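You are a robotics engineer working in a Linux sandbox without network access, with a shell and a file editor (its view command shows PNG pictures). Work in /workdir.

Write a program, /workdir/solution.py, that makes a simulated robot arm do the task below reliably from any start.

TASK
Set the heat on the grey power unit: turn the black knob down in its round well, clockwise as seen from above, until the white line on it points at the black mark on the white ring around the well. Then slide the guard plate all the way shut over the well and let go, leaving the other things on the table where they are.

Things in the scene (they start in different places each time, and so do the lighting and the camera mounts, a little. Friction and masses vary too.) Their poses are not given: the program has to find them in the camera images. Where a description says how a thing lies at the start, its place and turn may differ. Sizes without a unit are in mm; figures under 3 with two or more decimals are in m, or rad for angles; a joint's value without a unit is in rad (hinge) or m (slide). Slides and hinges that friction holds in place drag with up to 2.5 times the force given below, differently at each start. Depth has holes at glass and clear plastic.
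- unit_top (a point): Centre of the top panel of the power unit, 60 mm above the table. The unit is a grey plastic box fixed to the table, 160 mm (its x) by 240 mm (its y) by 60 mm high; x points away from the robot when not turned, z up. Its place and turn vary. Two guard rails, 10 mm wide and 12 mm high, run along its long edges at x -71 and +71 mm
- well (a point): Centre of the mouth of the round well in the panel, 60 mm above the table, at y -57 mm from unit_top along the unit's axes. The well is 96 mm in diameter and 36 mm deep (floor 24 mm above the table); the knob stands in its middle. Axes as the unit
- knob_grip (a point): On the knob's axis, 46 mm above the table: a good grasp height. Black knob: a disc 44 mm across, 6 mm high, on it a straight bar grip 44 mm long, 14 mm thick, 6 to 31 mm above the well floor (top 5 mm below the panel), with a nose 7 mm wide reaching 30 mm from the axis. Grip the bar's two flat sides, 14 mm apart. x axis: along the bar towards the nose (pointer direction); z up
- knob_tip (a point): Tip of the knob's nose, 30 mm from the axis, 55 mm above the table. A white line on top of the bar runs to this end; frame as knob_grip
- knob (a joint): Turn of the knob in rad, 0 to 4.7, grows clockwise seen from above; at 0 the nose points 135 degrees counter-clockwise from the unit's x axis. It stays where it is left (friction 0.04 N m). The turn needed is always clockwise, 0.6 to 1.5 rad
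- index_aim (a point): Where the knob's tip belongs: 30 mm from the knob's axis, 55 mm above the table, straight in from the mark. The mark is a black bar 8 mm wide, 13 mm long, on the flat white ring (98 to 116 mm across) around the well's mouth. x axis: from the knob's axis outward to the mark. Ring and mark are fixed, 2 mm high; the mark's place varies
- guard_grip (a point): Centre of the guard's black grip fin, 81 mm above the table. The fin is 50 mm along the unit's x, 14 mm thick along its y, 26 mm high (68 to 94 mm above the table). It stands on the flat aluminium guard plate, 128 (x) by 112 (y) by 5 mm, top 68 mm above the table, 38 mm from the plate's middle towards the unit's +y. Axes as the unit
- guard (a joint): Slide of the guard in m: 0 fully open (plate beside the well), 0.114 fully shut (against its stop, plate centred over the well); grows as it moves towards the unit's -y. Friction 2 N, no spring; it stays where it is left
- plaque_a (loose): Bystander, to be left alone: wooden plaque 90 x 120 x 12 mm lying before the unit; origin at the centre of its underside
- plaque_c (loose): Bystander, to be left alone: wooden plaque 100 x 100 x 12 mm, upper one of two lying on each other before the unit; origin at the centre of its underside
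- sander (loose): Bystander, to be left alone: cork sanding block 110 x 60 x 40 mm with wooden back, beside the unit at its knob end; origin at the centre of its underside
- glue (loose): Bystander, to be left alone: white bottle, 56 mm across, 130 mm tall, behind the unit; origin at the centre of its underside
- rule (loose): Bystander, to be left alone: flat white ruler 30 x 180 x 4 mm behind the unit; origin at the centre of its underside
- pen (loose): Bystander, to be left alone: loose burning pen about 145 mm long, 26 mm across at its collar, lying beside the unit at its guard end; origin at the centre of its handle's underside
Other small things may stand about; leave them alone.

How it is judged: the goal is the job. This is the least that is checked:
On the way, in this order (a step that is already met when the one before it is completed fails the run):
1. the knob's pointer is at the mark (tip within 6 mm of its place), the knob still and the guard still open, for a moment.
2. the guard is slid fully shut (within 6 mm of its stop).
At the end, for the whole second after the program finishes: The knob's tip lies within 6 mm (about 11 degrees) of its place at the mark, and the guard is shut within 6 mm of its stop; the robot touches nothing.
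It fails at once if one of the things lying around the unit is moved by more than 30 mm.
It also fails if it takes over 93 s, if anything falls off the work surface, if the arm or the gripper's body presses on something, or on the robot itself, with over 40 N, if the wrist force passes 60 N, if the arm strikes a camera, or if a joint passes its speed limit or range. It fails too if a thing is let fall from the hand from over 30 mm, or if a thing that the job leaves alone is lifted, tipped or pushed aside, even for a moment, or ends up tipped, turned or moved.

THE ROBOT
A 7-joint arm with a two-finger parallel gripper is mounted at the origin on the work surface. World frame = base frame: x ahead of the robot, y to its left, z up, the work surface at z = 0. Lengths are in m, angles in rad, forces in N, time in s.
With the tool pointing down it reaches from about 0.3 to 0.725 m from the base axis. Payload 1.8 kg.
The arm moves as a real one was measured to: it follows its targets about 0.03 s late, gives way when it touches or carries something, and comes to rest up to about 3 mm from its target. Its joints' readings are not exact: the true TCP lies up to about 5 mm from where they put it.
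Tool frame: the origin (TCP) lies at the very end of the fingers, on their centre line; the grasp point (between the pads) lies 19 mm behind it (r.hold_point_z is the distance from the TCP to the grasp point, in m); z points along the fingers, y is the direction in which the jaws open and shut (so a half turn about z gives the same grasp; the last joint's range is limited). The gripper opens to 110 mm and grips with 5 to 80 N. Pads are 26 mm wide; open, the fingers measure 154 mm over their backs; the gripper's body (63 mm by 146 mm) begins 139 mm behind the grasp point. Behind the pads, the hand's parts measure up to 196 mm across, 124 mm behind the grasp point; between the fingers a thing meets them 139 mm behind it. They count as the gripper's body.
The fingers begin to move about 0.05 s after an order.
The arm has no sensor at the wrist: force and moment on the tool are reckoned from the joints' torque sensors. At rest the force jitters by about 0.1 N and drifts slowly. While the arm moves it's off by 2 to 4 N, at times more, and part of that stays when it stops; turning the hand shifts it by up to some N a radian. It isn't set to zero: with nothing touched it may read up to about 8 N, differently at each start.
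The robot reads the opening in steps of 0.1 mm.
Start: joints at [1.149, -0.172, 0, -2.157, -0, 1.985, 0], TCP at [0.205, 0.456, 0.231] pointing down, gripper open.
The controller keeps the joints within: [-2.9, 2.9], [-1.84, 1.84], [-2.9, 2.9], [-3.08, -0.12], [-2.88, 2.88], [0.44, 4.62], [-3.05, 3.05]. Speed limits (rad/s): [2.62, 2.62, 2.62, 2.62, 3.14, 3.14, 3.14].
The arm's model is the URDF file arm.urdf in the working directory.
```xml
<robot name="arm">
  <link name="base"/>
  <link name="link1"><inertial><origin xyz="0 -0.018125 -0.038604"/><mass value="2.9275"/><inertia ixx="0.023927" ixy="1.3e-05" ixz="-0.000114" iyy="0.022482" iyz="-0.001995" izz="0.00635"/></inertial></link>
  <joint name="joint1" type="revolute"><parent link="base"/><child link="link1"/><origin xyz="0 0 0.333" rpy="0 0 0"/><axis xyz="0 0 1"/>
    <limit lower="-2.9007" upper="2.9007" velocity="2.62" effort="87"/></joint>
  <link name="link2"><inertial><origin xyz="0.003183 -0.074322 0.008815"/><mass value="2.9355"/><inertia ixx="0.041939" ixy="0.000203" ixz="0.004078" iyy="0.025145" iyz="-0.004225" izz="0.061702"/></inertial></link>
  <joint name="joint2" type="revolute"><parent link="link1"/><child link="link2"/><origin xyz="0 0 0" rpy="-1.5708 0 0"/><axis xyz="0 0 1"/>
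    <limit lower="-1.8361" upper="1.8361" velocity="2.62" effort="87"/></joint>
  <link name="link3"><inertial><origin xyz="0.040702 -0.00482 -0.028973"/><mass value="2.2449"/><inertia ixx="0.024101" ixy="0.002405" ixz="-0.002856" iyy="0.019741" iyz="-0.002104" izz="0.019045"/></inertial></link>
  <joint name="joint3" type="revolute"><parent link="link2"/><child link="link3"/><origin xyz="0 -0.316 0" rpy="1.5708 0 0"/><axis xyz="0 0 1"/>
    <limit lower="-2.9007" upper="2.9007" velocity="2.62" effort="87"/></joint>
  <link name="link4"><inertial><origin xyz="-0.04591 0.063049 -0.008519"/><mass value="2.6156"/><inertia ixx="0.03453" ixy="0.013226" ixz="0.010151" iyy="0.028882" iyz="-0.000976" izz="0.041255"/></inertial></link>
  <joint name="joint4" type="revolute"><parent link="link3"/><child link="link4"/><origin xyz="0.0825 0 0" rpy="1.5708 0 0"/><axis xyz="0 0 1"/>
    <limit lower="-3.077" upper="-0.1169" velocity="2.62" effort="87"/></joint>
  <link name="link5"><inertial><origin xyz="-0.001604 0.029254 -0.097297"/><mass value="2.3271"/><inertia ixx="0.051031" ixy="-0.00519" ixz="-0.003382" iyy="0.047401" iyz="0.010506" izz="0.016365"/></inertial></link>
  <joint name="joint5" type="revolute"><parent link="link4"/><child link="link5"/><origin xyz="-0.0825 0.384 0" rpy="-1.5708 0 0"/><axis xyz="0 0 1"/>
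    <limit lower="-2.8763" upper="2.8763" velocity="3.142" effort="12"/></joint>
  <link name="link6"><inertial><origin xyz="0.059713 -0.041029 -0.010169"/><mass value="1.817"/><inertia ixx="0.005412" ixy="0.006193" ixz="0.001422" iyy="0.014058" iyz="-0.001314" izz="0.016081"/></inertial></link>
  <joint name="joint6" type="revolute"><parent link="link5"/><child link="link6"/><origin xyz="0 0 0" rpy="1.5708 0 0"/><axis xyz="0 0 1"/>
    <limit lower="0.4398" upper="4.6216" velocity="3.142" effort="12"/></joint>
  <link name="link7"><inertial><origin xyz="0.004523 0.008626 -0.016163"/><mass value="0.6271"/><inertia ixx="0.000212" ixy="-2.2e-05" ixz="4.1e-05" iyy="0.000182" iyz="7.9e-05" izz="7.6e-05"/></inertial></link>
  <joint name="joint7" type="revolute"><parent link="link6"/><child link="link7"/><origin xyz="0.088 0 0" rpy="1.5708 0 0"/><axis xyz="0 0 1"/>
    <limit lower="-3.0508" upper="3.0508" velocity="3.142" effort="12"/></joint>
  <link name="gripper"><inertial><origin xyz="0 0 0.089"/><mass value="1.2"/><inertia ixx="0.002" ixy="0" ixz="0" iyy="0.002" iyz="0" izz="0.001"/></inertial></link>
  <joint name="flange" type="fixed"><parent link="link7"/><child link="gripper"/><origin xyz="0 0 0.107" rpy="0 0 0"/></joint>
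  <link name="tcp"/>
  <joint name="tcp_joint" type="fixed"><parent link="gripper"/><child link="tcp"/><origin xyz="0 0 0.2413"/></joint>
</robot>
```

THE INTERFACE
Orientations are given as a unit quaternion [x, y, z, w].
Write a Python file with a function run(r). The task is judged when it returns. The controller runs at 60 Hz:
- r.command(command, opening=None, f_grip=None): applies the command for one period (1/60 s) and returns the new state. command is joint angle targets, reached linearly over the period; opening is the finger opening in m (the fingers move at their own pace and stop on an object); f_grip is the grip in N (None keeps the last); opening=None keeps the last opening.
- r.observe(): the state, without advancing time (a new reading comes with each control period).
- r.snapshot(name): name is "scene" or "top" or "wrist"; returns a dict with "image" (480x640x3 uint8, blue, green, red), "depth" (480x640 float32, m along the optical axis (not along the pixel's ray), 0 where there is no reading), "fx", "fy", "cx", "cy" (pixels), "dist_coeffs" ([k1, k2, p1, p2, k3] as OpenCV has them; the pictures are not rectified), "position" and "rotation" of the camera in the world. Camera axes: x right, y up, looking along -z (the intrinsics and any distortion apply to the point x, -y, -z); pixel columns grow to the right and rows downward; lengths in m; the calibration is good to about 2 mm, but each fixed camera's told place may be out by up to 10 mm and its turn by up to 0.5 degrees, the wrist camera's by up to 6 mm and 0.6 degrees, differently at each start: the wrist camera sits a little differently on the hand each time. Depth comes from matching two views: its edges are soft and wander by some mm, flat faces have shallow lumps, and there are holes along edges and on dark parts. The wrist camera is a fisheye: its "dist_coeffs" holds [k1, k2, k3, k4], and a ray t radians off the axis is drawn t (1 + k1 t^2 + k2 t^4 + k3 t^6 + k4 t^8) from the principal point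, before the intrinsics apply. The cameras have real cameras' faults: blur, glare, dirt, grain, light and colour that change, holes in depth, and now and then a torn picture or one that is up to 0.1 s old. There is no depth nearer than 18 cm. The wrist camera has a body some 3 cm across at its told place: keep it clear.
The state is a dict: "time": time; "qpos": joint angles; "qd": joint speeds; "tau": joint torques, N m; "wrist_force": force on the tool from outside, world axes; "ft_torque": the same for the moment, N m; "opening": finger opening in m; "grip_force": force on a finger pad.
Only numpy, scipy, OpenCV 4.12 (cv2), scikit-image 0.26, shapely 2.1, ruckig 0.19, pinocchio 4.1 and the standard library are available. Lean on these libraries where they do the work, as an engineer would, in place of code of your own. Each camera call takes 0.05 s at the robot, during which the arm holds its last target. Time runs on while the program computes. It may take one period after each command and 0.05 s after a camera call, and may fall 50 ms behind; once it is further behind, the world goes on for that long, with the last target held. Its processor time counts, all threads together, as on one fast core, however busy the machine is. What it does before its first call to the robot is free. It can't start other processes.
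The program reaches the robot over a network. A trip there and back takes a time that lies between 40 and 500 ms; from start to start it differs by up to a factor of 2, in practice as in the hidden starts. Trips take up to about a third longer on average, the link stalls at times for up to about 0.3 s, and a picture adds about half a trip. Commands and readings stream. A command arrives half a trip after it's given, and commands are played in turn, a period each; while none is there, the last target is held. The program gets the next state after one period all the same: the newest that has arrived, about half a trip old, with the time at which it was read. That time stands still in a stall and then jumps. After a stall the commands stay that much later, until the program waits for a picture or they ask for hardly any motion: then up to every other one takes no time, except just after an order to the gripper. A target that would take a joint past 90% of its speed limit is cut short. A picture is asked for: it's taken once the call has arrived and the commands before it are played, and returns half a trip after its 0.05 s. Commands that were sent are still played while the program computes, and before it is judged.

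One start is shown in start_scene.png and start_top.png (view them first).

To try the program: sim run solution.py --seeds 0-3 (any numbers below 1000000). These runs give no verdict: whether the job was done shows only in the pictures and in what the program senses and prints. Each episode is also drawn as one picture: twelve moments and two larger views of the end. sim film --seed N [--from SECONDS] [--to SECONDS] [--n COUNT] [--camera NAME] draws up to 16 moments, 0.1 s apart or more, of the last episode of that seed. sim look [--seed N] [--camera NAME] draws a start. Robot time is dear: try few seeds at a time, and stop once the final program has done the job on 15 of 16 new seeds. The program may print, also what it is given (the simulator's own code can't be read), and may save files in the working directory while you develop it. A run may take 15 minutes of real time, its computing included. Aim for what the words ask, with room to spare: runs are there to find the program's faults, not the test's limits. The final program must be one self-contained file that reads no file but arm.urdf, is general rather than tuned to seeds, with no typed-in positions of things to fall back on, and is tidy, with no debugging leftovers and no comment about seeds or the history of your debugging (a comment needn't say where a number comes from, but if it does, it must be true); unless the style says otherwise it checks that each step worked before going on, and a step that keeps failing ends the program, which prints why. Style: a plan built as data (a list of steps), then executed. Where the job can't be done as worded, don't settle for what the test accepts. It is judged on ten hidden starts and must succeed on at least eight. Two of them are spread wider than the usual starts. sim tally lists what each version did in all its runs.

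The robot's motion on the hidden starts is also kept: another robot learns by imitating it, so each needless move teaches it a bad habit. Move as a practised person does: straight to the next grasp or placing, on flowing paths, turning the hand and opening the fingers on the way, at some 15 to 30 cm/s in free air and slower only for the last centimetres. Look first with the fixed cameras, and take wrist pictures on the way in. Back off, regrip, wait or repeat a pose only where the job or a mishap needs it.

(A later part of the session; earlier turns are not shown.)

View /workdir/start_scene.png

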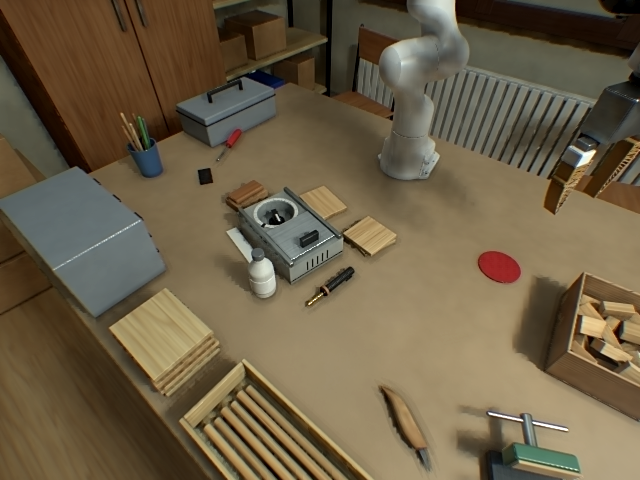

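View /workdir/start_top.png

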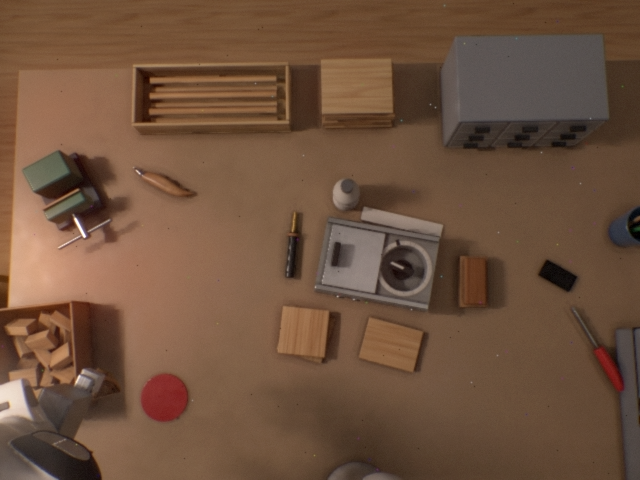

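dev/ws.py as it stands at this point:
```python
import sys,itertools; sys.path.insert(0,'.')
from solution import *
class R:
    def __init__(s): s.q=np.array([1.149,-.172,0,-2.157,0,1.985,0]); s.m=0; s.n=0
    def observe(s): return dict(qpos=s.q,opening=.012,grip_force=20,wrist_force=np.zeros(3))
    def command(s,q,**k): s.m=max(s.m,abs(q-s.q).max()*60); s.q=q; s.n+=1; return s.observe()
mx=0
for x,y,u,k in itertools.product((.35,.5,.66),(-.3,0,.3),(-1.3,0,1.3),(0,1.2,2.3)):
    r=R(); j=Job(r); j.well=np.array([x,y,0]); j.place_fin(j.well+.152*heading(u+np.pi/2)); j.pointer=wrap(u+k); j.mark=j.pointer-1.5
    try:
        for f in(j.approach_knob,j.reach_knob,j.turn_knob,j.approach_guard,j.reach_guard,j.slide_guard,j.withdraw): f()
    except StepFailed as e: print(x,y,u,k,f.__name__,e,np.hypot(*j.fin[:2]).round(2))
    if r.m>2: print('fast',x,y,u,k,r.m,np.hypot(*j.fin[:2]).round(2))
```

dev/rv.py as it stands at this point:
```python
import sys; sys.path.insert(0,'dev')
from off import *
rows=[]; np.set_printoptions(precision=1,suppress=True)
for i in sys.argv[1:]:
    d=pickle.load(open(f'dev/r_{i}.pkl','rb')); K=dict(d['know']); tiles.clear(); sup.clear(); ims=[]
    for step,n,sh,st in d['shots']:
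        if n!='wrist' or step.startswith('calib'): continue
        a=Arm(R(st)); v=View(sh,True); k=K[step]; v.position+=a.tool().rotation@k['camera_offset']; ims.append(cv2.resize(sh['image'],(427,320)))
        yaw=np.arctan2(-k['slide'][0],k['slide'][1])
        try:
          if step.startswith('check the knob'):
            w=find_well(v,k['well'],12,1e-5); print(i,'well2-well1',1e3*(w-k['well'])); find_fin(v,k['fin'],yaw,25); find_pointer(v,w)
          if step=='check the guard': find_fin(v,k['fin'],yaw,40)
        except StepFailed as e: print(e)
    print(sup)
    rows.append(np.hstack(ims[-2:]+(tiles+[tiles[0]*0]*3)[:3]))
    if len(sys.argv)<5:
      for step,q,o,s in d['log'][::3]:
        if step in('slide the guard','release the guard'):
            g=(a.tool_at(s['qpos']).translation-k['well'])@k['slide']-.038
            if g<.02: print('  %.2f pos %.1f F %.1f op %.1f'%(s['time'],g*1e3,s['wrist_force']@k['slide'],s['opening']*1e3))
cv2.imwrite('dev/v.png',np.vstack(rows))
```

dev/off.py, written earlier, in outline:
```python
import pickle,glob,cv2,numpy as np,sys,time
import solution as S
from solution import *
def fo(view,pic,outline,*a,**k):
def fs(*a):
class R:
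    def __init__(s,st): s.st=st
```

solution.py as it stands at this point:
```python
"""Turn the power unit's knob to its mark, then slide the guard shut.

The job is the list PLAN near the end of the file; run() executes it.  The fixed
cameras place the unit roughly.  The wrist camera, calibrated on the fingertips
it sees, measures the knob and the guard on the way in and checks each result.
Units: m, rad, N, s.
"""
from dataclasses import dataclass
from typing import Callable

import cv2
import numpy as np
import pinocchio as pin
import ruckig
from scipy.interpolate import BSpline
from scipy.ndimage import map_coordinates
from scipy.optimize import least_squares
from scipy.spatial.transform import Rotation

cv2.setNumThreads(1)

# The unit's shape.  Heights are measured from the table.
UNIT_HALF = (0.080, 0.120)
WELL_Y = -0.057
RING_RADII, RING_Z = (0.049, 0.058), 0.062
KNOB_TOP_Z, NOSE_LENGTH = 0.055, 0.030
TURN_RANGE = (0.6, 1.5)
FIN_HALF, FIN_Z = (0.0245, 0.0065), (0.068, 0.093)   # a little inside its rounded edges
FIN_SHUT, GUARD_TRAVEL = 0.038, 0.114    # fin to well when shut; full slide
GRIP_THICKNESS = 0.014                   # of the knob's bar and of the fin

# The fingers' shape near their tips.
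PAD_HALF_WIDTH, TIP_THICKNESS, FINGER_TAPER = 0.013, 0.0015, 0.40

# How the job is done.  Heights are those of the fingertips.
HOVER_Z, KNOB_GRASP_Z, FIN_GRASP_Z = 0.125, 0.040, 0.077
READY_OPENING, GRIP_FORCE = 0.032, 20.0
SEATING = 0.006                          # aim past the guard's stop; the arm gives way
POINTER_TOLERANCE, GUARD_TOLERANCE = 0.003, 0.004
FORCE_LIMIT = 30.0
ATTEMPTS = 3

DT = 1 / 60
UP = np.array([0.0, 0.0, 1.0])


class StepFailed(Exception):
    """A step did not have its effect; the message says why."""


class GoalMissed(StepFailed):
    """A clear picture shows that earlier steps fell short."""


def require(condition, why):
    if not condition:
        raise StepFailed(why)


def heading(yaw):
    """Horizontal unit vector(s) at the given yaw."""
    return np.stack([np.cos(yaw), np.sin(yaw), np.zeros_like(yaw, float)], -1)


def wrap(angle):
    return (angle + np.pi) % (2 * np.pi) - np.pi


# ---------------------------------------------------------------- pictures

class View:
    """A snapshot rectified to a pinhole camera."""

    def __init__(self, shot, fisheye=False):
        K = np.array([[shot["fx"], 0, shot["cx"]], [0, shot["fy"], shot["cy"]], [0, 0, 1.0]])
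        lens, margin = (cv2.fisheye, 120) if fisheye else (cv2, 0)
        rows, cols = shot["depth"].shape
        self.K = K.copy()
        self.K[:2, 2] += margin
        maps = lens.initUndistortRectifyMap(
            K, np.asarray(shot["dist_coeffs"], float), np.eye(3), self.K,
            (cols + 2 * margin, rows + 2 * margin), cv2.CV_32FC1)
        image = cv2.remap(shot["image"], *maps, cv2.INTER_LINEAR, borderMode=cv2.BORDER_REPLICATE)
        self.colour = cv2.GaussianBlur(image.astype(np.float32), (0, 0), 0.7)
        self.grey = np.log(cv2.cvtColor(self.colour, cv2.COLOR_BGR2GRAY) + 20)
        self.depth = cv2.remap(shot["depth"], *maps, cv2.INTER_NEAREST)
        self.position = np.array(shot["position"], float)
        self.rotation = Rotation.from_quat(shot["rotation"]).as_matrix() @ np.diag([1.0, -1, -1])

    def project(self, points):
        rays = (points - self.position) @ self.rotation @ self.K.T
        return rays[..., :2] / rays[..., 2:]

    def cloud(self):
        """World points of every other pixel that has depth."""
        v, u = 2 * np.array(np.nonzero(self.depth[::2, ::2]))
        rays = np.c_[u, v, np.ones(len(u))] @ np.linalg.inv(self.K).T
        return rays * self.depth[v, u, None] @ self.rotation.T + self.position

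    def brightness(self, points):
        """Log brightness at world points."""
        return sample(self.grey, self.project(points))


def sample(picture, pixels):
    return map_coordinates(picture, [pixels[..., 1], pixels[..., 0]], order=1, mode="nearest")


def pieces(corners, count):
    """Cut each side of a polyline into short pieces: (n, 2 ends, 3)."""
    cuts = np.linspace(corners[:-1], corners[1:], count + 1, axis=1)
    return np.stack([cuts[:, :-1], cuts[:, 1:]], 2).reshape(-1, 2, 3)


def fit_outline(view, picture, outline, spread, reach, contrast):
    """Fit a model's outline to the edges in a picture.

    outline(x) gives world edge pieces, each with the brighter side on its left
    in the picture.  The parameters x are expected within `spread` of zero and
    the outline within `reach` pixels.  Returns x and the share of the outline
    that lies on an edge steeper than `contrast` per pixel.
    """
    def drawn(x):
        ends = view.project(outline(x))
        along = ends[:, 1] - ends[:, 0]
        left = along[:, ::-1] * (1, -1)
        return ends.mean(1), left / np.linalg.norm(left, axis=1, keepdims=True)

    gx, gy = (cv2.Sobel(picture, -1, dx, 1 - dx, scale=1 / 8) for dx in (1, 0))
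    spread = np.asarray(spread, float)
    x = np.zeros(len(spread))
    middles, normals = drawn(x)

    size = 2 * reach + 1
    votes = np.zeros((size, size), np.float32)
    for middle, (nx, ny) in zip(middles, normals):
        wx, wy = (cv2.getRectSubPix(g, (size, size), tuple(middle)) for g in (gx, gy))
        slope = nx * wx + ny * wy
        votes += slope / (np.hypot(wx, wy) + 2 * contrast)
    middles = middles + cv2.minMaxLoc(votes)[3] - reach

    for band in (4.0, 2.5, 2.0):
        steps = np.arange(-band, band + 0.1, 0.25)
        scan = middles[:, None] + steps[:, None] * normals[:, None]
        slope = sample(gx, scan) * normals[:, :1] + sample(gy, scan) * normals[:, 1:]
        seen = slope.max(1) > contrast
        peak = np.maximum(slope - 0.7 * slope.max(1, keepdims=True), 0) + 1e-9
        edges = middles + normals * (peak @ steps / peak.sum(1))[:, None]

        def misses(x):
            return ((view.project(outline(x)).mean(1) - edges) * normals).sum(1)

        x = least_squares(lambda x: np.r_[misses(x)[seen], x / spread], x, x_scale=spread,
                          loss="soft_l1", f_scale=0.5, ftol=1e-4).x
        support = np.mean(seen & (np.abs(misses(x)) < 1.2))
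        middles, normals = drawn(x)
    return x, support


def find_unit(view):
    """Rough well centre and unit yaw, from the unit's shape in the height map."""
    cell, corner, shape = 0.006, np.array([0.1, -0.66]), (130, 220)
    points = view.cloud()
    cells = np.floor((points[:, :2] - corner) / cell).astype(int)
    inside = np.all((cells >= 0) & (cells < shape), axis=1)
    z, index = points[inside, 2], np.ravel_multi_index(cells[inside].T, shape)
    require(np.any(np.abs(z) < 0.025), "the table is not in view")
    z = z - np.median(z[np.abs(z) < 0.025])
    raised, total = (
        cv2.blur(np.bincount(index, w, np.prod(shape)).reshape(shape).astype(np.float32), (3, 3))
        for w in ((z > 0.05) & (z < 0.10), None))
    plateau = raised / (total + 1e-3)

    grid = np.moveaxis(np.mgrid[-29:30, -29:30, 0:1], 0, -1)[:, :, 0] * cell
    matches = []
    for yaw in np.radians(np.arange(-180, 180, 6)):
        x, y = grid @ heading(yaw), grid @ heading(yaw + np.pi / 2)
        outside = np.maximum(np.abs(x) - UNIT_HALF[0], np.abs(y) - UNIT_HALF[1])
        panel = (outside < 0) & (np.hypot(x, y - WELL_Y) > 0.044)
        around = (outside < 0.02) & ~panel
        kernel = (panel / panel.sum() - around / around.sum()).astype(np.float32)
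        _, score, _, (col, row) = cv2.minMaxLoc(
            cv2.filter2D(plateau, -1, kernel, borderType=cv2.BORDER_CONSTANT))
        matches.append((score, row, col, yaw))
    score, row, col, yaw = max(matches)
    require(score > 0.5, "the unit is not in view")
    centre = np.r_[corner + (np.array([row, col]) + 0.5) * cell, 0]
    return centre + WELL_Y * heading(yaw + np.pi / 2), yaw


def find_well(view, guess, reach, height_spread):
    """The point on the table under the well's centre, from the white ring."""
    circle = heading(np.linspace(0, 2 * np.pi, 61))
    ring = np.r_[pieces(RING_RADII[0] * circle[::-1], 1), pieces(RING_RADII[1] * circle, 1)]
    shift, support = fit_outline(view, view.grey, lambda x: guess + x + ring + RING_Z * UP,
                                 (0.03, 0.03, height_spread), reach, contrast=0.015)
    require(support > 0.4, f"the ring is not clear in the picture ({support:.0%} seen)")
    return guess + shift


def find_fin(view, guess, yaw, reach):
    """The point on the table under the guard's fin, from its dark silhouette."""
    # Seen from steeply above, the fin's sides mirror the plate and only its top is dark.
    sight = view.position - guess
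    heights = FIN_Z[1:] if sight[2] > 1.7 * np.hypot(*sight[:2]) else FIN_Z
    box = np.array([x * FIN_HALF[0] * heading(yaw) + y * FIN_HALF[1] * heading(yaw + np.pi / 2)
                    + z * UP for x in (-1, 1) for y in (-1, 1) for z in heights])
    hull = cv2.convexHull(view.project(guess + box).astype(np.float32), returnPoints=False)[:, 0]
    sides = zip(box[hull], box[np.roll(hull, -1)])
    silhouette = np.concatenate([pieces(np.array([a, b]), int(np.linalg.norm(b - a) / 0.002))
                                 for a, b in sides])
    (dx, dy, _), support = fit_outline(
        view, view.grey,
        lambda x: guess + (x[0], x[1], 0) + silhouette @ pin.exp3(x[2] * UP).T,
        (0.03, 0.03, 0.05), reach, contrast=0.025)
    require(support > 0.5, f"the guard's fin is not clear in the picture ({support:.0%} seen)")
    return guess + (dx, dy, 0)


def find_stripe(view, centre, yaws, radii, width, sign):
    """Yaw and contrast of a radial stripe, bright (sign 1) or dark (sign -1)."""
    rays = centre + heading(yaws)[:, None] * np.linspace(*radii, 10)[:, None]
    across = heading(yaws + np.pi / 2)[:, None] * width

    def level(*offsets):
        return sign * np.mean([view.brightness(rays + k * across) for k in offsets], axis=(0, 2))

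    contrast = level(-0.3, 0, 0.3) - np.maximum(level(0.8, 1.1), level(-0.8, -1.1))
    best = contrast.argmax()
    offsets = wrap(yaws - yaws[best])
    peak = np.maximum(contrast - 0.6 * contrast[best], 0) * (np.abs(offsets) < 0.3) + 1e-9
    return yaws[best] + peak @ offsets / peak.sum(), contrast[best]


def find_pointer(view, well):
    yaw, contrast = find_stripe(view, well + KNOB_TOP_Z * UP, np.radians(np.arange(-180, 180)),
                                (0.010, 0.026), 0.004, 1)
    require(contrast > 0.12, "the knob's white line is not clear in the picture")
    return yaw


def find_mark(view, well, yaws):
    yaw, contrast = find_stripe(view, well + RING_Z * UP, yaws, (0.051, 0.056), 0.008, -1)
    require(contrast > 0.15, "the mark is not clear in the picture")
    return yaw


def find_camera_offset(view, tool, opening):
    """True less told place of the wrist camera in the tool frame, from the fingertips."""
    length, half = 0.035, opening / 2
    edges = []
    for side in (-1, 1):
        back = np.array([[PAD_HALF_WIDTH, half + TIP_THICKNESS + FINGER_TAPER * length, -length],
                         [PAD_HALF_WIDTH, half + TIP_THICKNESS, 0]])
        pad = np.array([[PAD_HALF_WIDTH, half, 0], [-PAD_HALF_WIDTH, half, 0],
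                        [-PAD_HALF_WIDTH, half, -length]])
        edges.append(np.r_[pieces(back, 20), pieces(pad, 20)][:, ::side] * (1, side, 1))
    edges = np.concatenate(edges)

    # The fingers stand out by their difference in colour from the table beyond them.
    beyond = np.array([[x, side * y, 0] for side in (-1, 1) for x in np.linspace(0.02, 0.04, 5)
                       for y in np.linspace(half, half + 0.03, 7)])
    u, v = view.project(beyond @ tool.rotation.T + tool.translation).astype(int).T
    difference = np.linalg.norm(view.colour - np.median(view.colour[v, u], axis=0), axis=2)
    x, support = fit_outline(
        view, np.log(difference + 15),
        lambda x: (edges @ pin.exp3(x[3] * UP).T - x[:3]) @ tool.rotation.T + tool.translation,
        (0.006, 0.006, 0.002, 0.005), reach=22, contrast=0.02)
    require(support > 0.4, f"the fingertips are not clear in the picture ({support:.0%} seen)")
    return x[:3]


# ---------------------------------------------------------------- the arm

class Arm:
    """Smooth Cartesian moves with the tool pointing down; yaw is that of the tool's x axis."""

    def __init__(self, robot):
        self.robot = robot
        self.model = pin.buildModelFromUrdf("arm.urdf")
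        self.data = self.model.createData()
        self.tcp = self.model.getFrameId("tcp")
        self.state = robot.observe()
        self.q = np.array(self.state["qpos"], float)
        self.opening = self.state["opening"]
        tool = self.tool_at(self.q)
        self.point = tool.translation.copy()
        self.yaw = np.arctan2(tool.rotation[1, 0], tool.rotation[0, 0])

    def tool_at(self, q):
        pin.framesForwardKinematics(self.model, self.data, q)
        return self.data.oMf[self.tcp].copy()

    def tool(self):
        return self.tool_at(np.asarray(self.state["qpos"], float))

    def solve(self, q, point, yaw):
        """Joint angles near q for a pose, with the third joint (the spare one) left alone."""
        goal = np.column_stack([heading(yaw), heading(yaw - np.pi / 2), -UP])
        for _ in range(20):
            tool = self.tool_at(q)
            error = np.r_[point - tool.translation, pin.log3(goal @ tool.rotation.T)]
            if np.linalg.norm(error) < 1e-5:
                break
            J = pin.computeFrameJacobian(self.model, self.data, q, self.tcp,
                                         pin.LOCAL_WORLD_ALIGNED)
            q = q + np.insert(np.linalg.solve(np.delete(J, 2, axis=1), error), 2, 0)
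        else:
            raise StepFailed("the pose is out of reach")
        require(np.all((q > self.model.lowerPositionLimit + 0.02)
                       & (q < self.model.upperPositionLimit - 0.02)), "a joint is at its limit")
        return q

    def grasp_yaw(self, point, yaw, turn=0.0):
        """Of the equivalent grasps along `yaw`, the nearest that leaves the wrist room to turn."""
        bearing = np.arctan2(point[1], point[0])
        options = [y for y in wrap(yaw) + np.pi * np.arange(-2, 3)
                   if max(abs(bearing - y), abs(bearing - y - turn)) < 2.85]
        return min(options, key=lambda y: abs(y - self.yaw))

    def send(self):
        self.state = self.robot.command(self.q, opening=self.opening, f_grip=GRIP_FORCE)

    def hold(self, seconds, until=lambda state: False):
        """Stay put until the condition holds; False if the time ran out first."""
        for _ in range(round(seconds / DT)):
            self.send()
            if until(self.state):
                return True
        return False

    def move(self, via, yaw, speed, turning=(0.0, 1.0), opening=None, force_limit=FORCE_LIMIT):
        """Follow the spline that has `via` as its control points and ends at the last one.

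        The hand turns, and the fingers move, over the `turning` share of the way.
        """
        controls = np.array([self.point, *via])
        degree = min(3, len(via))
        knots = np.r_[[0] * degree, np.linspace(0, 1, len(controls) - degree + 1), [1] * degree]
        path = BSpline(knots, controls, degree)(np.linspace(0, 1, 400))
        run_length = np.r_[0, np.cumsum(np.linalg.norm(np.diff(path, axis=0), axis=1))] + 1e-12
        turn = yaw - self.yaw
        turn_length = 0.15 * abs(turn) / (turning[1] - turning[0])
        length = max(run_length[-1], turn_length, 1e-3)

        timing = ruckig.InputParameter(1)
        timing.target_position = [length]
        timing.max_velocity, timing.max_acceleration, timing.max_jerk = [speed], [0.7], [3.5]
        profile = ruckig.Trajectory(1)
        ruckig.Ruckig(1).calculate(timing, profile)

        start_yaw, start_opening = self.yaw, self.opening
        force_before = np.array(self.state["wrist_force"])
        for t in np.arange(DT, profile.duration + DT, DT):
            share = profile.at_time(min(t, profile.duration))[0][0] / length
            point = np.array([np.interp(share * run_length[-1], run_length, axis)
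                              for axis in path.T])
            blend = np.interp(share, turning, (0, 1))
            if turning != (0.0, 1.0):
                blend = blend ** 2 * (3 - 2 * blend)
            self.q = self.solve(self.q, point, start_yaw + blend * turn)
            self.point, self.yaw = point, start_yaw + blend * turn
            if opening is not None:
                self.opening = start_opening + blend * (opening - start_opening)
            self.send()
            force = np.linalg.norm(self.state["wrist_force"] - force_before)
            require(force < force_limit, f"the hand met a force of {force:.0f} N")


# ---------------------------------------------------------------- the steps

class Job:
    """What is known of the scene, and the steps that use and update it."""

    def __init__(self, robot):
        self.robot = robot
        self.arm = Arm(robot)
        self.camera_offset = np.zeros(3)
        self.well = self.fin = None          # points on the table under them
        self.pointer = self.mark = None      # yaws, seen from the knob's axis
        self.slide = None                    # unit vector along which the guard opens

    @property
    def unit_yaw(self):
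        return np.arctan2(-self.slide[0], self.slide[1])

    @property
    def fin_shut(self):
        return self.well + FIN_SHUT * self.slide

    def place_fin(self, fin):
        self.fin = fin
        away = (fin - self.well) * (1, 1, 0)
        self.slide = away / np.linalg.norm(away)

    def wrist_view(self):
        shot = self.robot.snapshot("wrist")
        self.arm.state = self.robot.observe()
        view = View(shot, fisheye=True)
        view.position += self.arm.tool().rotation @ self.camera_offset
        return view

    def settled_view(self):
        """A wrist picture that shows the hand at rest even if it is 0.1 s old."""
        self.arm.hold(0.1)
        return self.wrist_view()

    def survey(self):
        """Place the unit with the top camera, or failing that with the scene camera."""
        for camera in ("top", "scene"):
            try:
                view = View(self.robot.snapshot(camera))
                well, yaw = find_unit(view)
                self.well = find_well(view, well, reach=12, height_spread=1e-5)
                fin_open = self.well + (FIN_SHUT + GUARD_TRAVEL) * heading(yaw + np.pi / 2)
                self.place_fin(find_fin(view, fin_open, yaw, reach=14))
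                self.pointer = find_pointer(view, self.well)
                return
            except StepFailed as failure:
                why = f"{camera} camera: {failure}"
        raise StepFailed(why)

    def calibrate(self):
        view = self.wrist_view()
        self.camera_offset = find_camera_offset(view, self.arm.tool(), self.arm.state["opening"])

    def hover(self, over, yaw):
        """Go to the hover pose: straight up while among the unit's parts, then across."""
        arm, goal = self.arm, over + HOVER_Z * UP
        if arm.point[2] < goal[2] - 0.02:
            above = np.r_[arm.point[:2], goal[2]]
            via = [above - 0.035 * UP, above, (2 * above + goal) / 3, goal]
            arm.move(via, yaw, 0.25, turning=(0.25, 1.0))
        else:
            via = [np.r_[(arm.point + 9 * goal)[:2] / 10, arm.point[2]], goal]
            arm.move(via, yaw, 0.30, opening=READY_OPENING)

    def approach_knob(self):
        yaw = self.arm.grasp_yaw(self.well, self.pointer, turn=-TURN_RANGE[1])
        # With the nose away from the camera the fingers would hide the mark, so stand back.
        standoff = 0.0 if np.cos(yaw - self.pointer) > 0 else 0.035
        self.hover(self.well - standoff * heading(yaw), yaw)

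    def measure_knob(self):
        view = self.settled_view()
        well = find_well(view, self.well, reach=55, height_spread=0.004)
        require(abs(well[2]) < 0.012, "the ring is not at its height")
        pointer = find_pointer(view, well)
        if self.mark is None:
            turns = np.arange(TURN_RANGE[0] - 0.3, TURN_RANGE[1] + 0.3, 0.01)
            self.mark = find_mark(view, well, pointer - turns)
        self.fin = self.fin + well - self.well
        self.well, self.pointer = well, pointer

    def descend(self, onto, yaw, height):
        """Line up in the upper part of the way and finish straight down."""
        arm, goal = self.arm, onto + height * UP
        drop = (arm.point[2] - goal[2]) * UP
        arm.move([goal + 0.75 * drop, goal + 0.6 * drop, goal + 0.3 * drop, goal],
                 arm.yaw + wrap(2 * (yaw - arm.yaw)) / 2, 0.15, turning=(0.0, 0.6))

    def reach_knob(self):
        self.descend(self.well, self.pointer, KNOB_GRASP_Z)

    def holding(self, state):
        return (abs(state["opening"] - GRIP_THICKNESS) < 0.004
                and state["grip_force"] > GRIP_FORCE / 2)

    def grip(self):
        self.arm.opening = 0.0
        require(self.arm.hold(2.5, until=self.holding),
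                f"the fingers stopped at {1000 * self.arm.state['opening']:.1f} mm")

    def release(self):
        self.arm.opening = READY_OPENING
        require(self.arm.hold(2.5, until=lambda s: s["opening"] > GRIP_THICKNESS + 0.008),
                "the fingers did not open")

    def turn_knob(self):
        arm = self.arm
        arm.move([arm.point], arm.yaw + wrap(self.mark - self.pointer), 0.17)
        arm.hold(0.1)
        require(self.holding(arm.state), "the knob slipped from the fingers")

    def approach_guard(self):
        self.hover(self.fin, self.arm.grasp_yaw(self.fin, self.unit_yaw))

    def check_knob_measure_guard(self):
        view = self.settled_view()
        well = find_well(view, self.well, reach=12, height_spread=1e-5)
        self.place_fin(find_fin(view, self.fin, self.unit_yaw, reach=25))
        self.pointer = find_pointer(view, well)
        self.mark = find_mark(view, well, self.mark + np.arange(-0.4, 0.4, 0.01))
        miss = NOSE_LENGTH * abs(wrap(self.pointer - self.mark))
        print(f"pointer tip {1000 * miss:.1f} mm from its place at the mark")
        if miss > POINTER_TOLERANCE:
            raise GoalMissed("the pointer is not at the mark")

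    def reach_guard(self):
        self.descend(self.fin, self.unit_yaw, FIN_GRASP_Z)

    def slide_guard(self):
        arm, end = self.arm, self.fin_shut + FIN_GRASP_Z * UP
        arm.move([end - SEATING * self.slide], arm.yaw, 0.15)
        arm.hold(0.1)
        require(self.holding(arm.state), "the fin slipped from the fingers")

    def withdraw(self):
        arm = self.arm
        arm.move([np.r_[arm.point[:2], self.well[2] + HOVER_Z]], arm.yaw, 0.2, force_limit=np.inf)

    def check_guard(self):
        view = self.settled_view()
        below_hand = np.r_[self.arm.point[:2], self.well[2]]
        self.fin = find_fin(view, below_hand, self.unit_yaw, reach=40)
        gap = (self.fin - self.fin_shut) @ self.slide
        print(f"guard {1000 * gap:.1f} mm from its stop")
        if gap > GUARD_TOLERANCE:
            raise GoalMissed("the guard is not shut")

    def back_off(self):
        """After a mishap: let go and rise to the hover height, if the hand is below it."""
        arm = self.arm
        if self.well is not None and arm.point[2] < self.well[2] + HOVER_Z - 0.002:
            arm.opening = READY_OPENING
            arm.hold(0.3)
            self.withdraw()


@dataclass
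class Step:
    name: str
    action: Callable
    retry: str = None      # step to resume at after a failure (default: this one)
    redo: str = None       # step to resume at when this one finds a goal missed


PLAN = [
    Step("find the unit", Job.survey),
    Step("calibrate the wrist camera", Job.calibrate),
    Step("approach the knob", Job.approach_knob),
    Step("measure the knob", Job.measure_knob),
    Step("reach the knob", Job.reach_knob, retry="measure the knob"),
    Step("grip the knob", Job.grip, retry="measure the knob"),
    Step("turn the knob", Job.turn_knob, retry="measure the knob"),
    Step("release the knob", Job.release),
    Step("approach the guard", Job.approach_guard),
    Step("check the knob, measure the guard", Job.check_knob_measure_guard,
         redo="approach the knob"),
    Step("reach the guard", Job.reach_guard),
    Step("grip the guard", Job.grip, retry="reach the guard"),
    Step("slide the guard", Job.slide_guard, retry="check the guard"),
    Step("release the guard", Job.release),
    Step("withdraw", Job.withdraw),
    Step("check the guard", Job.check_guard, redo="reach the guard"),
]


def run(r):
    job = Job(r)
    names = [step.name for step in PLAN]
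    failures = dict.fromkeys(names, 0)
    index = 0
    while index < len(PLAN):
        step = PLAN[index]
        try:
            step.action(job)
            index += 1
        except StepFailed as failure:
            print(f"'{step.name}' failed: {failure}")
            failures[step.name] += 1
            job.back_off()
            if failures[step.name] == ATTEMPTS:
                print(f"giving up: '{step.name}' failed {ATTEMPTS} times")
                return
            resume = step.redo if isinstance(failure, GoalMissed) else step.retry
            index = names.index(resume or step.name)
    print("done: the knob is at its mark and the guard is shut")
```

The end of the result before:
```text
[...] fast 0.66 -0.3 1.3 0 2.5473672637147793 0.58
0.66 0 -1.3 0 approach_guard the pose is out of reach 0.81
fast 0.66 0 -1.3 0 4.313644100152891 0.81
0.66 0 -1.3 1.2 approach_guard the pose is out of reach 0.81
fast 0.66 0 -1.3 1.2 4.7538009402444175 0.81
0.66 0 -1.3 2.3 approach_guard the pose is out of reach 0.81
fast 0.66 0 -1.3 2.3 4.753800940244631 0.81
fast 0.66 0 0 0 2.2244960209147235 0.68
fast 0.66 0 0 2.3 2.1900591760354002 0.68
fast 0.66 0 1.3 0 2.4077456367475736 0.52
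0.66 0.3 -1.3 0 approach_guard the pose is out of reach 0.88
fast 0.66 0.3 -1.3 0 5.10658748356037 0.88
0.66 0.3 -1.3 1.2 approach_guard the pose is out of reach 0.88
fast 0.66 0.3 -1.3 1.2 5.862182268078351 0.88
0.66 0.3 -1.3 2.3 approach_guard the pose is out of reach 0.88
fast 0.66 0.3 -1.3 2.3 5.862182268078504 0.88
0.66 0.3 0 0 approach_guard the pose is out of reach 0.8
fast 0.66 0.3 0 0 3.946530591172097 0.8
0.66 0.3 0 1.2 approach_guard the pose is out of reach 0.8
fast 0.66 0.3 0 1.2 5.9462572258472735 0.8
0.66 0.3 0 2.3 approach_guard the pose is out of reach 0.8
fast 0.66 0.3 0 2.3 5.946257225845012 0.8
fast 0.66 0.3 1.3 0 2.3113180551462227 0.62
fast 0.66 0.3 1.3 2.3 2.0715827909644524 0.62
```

```bash
cd /workdir; cat > dev/ed.py <<'E'
s=open('solution.py').read()
def rep(a,b):
    global s
    assert s.count(a)==1,a
    s=s.replace(a,b)
rep('''        turn_length = 0.15 * abs(turn) / (turning[1] - turning[0])
''','''        # A turn is timed like a path on a lever; one that starts or ends midway is eased.
        window = turning[1] - turning[0]
        eased = window < 1
        turn_length = (0.22 if eased else 0.15) * abs(turn) / window
''')
rep("if turning != (0.0, 1.0):","if eased:")
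open('solution.py','w').write(s)
E
python dev/ed.py; python dev/ws.py | awk '/fast/ && $NF<0.75' | sort -k6 -n | tail -3
(cat solution.py; cat <<'E'
_g=Arm.grasp_yaw
Arm.grasp_yaw=lambda s,p,y,turn=0.0: wrap(y-np.pi) if turn else _g(s,p,y)
E
cat dev/tail.py; echo VERBOSE=0) > dev/flip.py; sim run dev/flip.py --seeds 8
rm dev/r_*; (cat solution.py dev/tail.py; echo VERBOSE=0) > dev/logged.py; sim run dev/logged.py --seeds 20-25 | grep -v drawn; python dev/rv.py $(ls dev/r_* | sed 's/.*r_//;s/.pkl//')
```

View /workdir/dev/v.png

```text
fast 0.35 -0.3 0 2.3 2.1731453485621 0.38
fast 0.35 0.3 1.3 1.2 2.1745901025976067 0.4
fast 0.35 0 0 2.3 2.3495967799569195 0.38
seed 8: ran (17.51 s, 0.28 s of it while the program computed)
  peaks (forces smoothed over 0.04 s; joint_speed as a share of its limit): {'wrist_N': 8.5, 'joint_speed': 0.56}
  printed:
    pointer tip 0.5 mm from its place at the mark
    guard 0.1 mm from its stop
    done: the knob is at its mark and the guard is shut
    id 346387
seed 8 drawn, picture: /workdir/pics/film_16_8.png
1 run
seed 20: ran (14.28 s, 0.3 s of it while the program computed)
  peaks (forces smoothed over 0.04 s; joint_speed as a share of its limit): {'wrist_N': 7.27, 'joint_speed': 0.52}
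  printed:
    pointer tip 0.7 mm from its place at the mark
    guard -0.1 mm from its stop
    done: the knob is at its mark and the guard is shut
    id 348526
seed 21: ran (14.07 s, 0.32 s of it while the program computed)
  peaks (forces smoothed over 0.04 s; joint_speed as a share of its limit): {'wrist_N': 6.5, 'joint_speed': 0.36}
  printed:
    pointer tip 0.5 mm from its place at the mark
    guard -0.6 mm from its stop
    done: the knob is at its mark and the guard is shut
    id 347766
seed 22: ran (16.08 s, 0.31 s of it while the program computed)
  peaks (forces smoothed over 0.04 s; joint_speed as a share of its limit): {'wrist_N': 7.47, 'joint_speed': 0.45}
  printed:
    pointer tip 0.1 mm from its place at the mark
    guard 1.0 mm from its stop
    done: the knob is at its mark and the guard is shut
    id 317873
seed 23: ran (14.19 s, 0.27 s of it while the program computed)
  peaks (forces smoothed over 0.04 s; joint_speed as a share of its limit): {'wrist_N': 8.56, 'joint_speed': 0.36}
  printed:
    pointer tip 0.3 mm from its place at the mark
    guard 0.8 mm from its stop
    done: the knob is at its mark and the guard is shut
    id 337793
seed 24: ran (6.62 s, 0.23 s of it while the program computed)
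  peaks (forces smoothed over 0.04 s; joint_speed as a share of its limit): {'wrist_N': 1.73, 'joint_speed': 0.28}
  printed:
    'measure the knob' failed: the ring is not clear in the picture (38% seen)
    'measure the knob' failed: the ring is not clear in the picture (38% seen)
    'measure the knob' failed: the ring is not clear in the picture (38% seen)
    giving up: 'measure the knob' failed 3 times
    id 336181
seed 25: ran (14.71 s, 0.28 s of it while the program computed)
  peaks (forces smoothed over 0.04 s; joint_speed as a share of its limit): {'wrist_N': 6.41, 'joint_speed': 0.4}
  printed:
    pointer tip 0.2 mm from its place at the mark
    guard -0.6 mm from its stop
    done: the knob is at its mark and the guard is shut
    id 322423
6 run
317873 well2-well1 [ 0.2  1.7 -0. ]
[0.88, 1.0, ('c', 0.73), 1.0]
322423 well2-well1 [ 1.   0.8 -0. ]
[0.76, 0.98, ('c', 0.78), 1.0]
[]
Traceback (most recent call last):
  File "/workdir/dev/rv.py", line 16, in <module>
    rows.append(np.hstack(ims[-2:]+(tiles+[tiles[0]*0]*3)[:3]))
                                           ~~~~~^^^
IndexError: list index out of range
```

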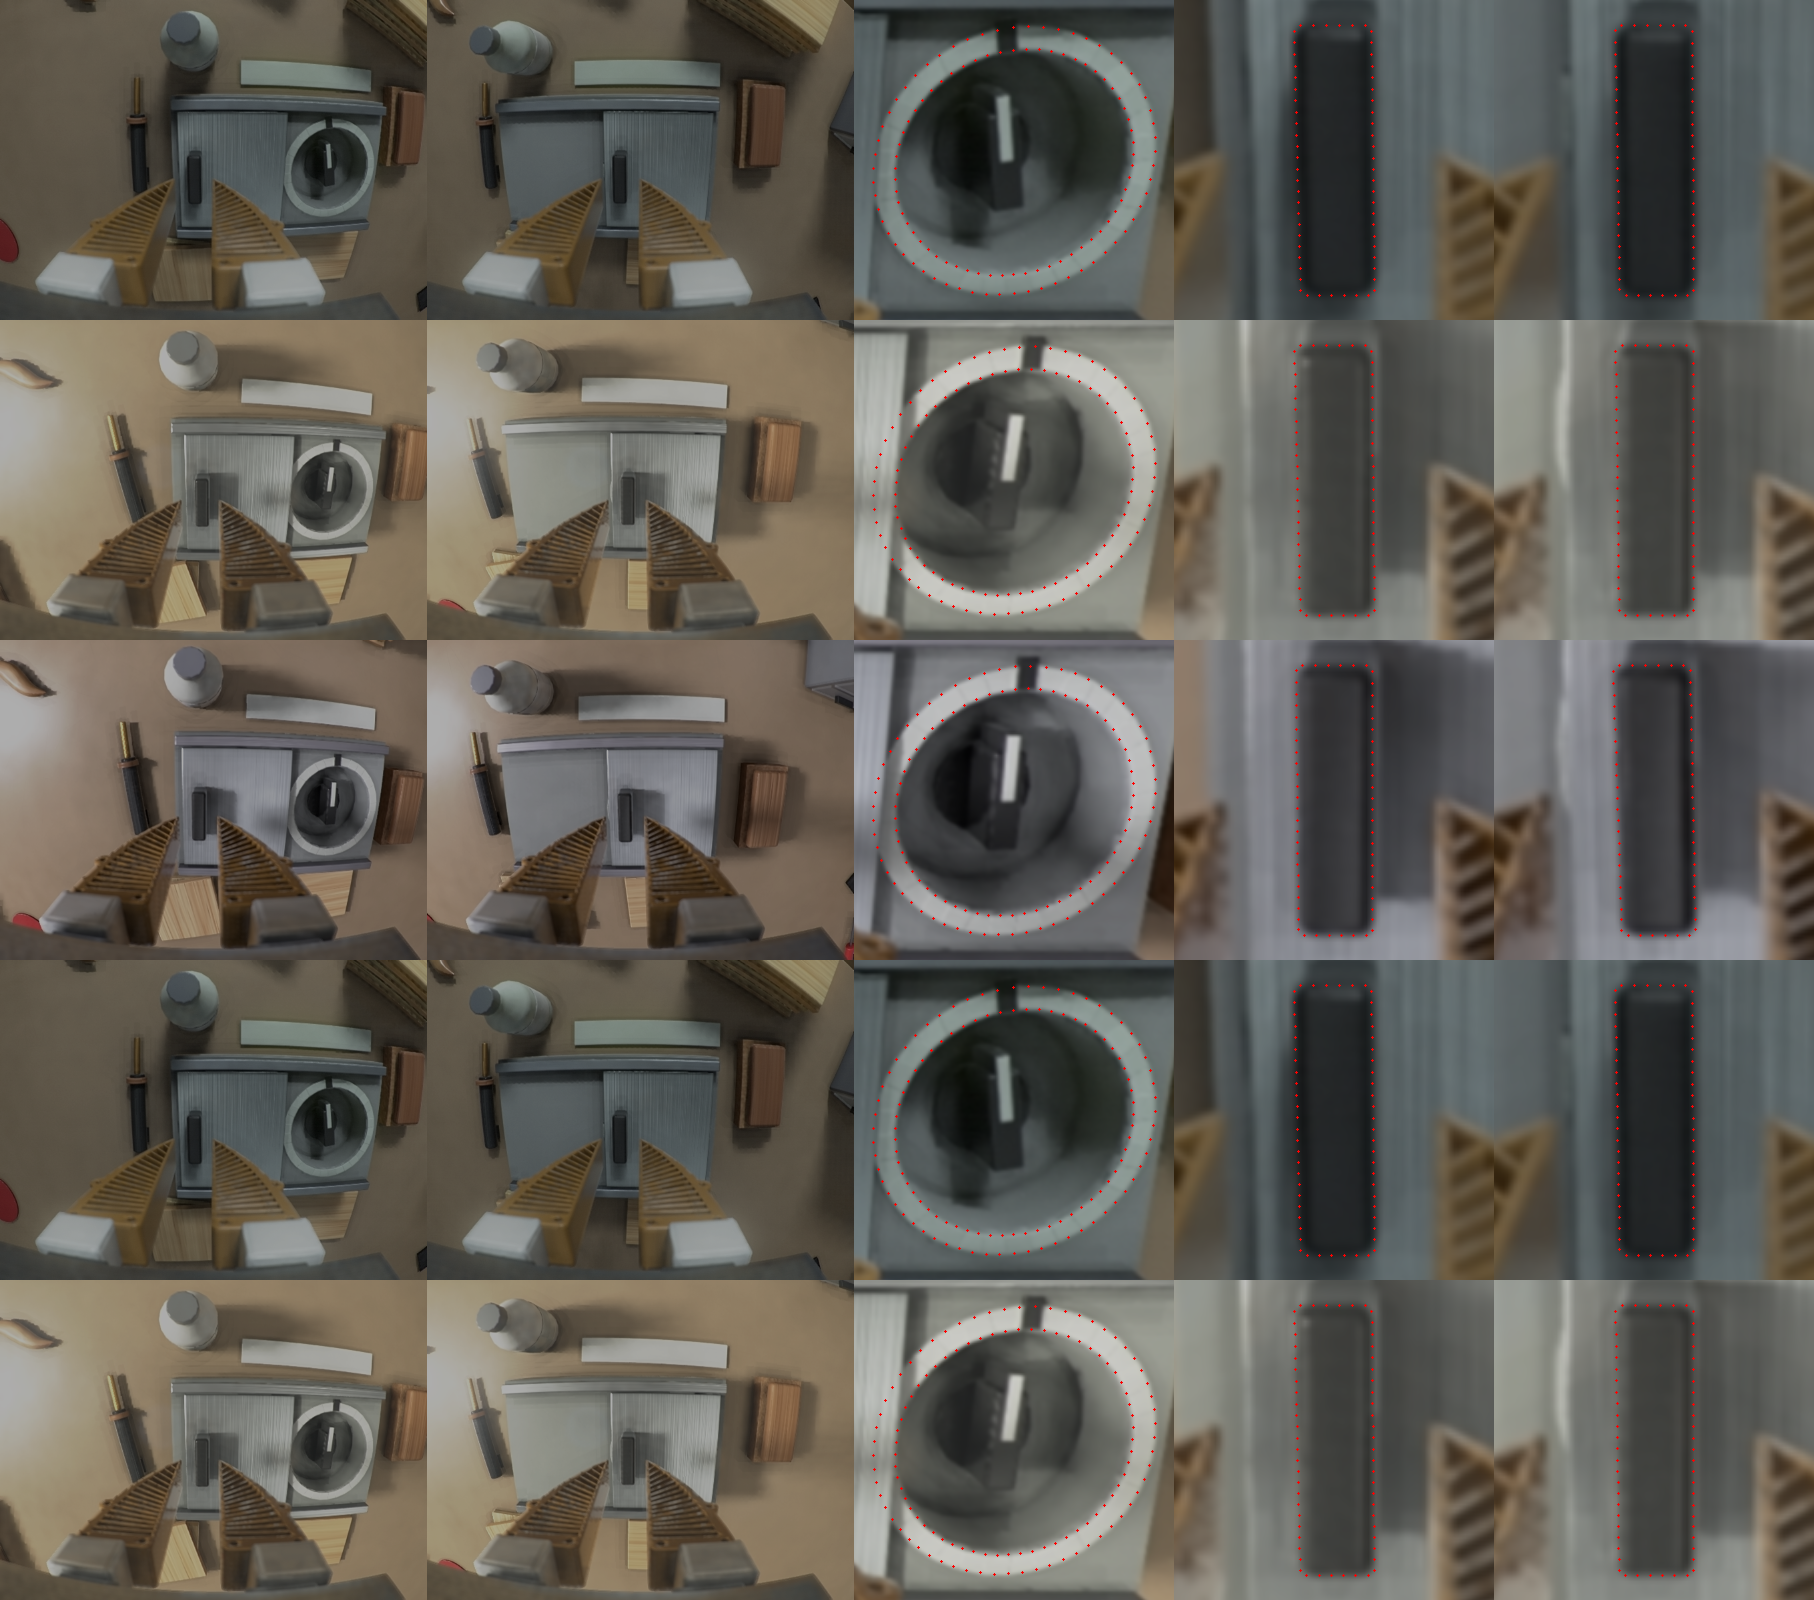

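```bash
cd /workdir; cat > dev/rk.py <<'E'
import sys; sys.path.insert(0,'dev')
from off import *
rows=[]; np.set_printoptions(precision=1,suppress=True)
for f in sorted(glob.glob('dev/r_*')):
    d=pickle.load(open(f,'rb')); K=dict(d['know']); tiles.clear(); sup.clear()
    step,n,sh,st=[s for s in d['shots'] if s[0]=='measure the knob'][0]
    a=Arm(R(st)); v=View(sh,True); k=K['approach the knob']; v.position+=a.tool().rotation@k['camera_offset']
    try:
        w=find_well(v,k['well'],55,.004); p=find_pointer(v,w); m=find_mark(v,w,p-np.arange(.3,1.8,.01)); print(w*1e3,(w-k['well'])*1e3,np.degrees([p,m]))
    except StepFailed as e: print(e)
    print(f,sup,k['camera_offset']*1e3)
    rows.append(np.hstack([sh['image'],cv2.resize(tiles[0],(480,480))]))
rows=rows[:6]
cv2.imwrite('dev/v.png',np.vstack([np.hstack(rows[i:i+2]) for i in(0,2,4)]))
E
python dev/rk.py
```

View /workdir/dev/v.png

```text
[544.  -97.9   1.3] [5.3 0.6 1.3] [71.1  9.6]
dev/r_317873.pkl [0.7, ('c', 0.87), ('c', 0.95)] [ 0.1 -1.  -2.8]
[ 580.  -149.2    2.7] [10.7 -3.6  2.7] [73.4 12.3]
dev/r_322423.pkl [0.71, ('c', 0.83), ('c', 0.94)] [ 1.9  4.8 -1.7]
the ring is not clear in the picture (38% seen)
dev/r_336181.pkl [0.38] [-5.6  5.5 -4. ]
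[521.3  16.7   2.8] [3.2 1.7 2.8] [ 38.7 -24.9]
dev/r_337793.pkl [0.61, ('c', 0.76), ('c', 0.9)] [ 0.7 -0.4  2.6]
[ 475.  -142.4    2.8] [ -5.5 -11.8   2.8] [ 17.8 -43.9]
dev/r_347766.pkl [0.62, ('c', 0.81), ('c', 0.85)] [-2.4 -0.3 -1. ]
[461.3 -64.2   2.5] [3.9 6.4 2.5] [56.4 13.9]
dev/r_348526.pkl [0.71, ('c', 0.86), ('c', 0.99)] [0.1 0.5 0.5]
```

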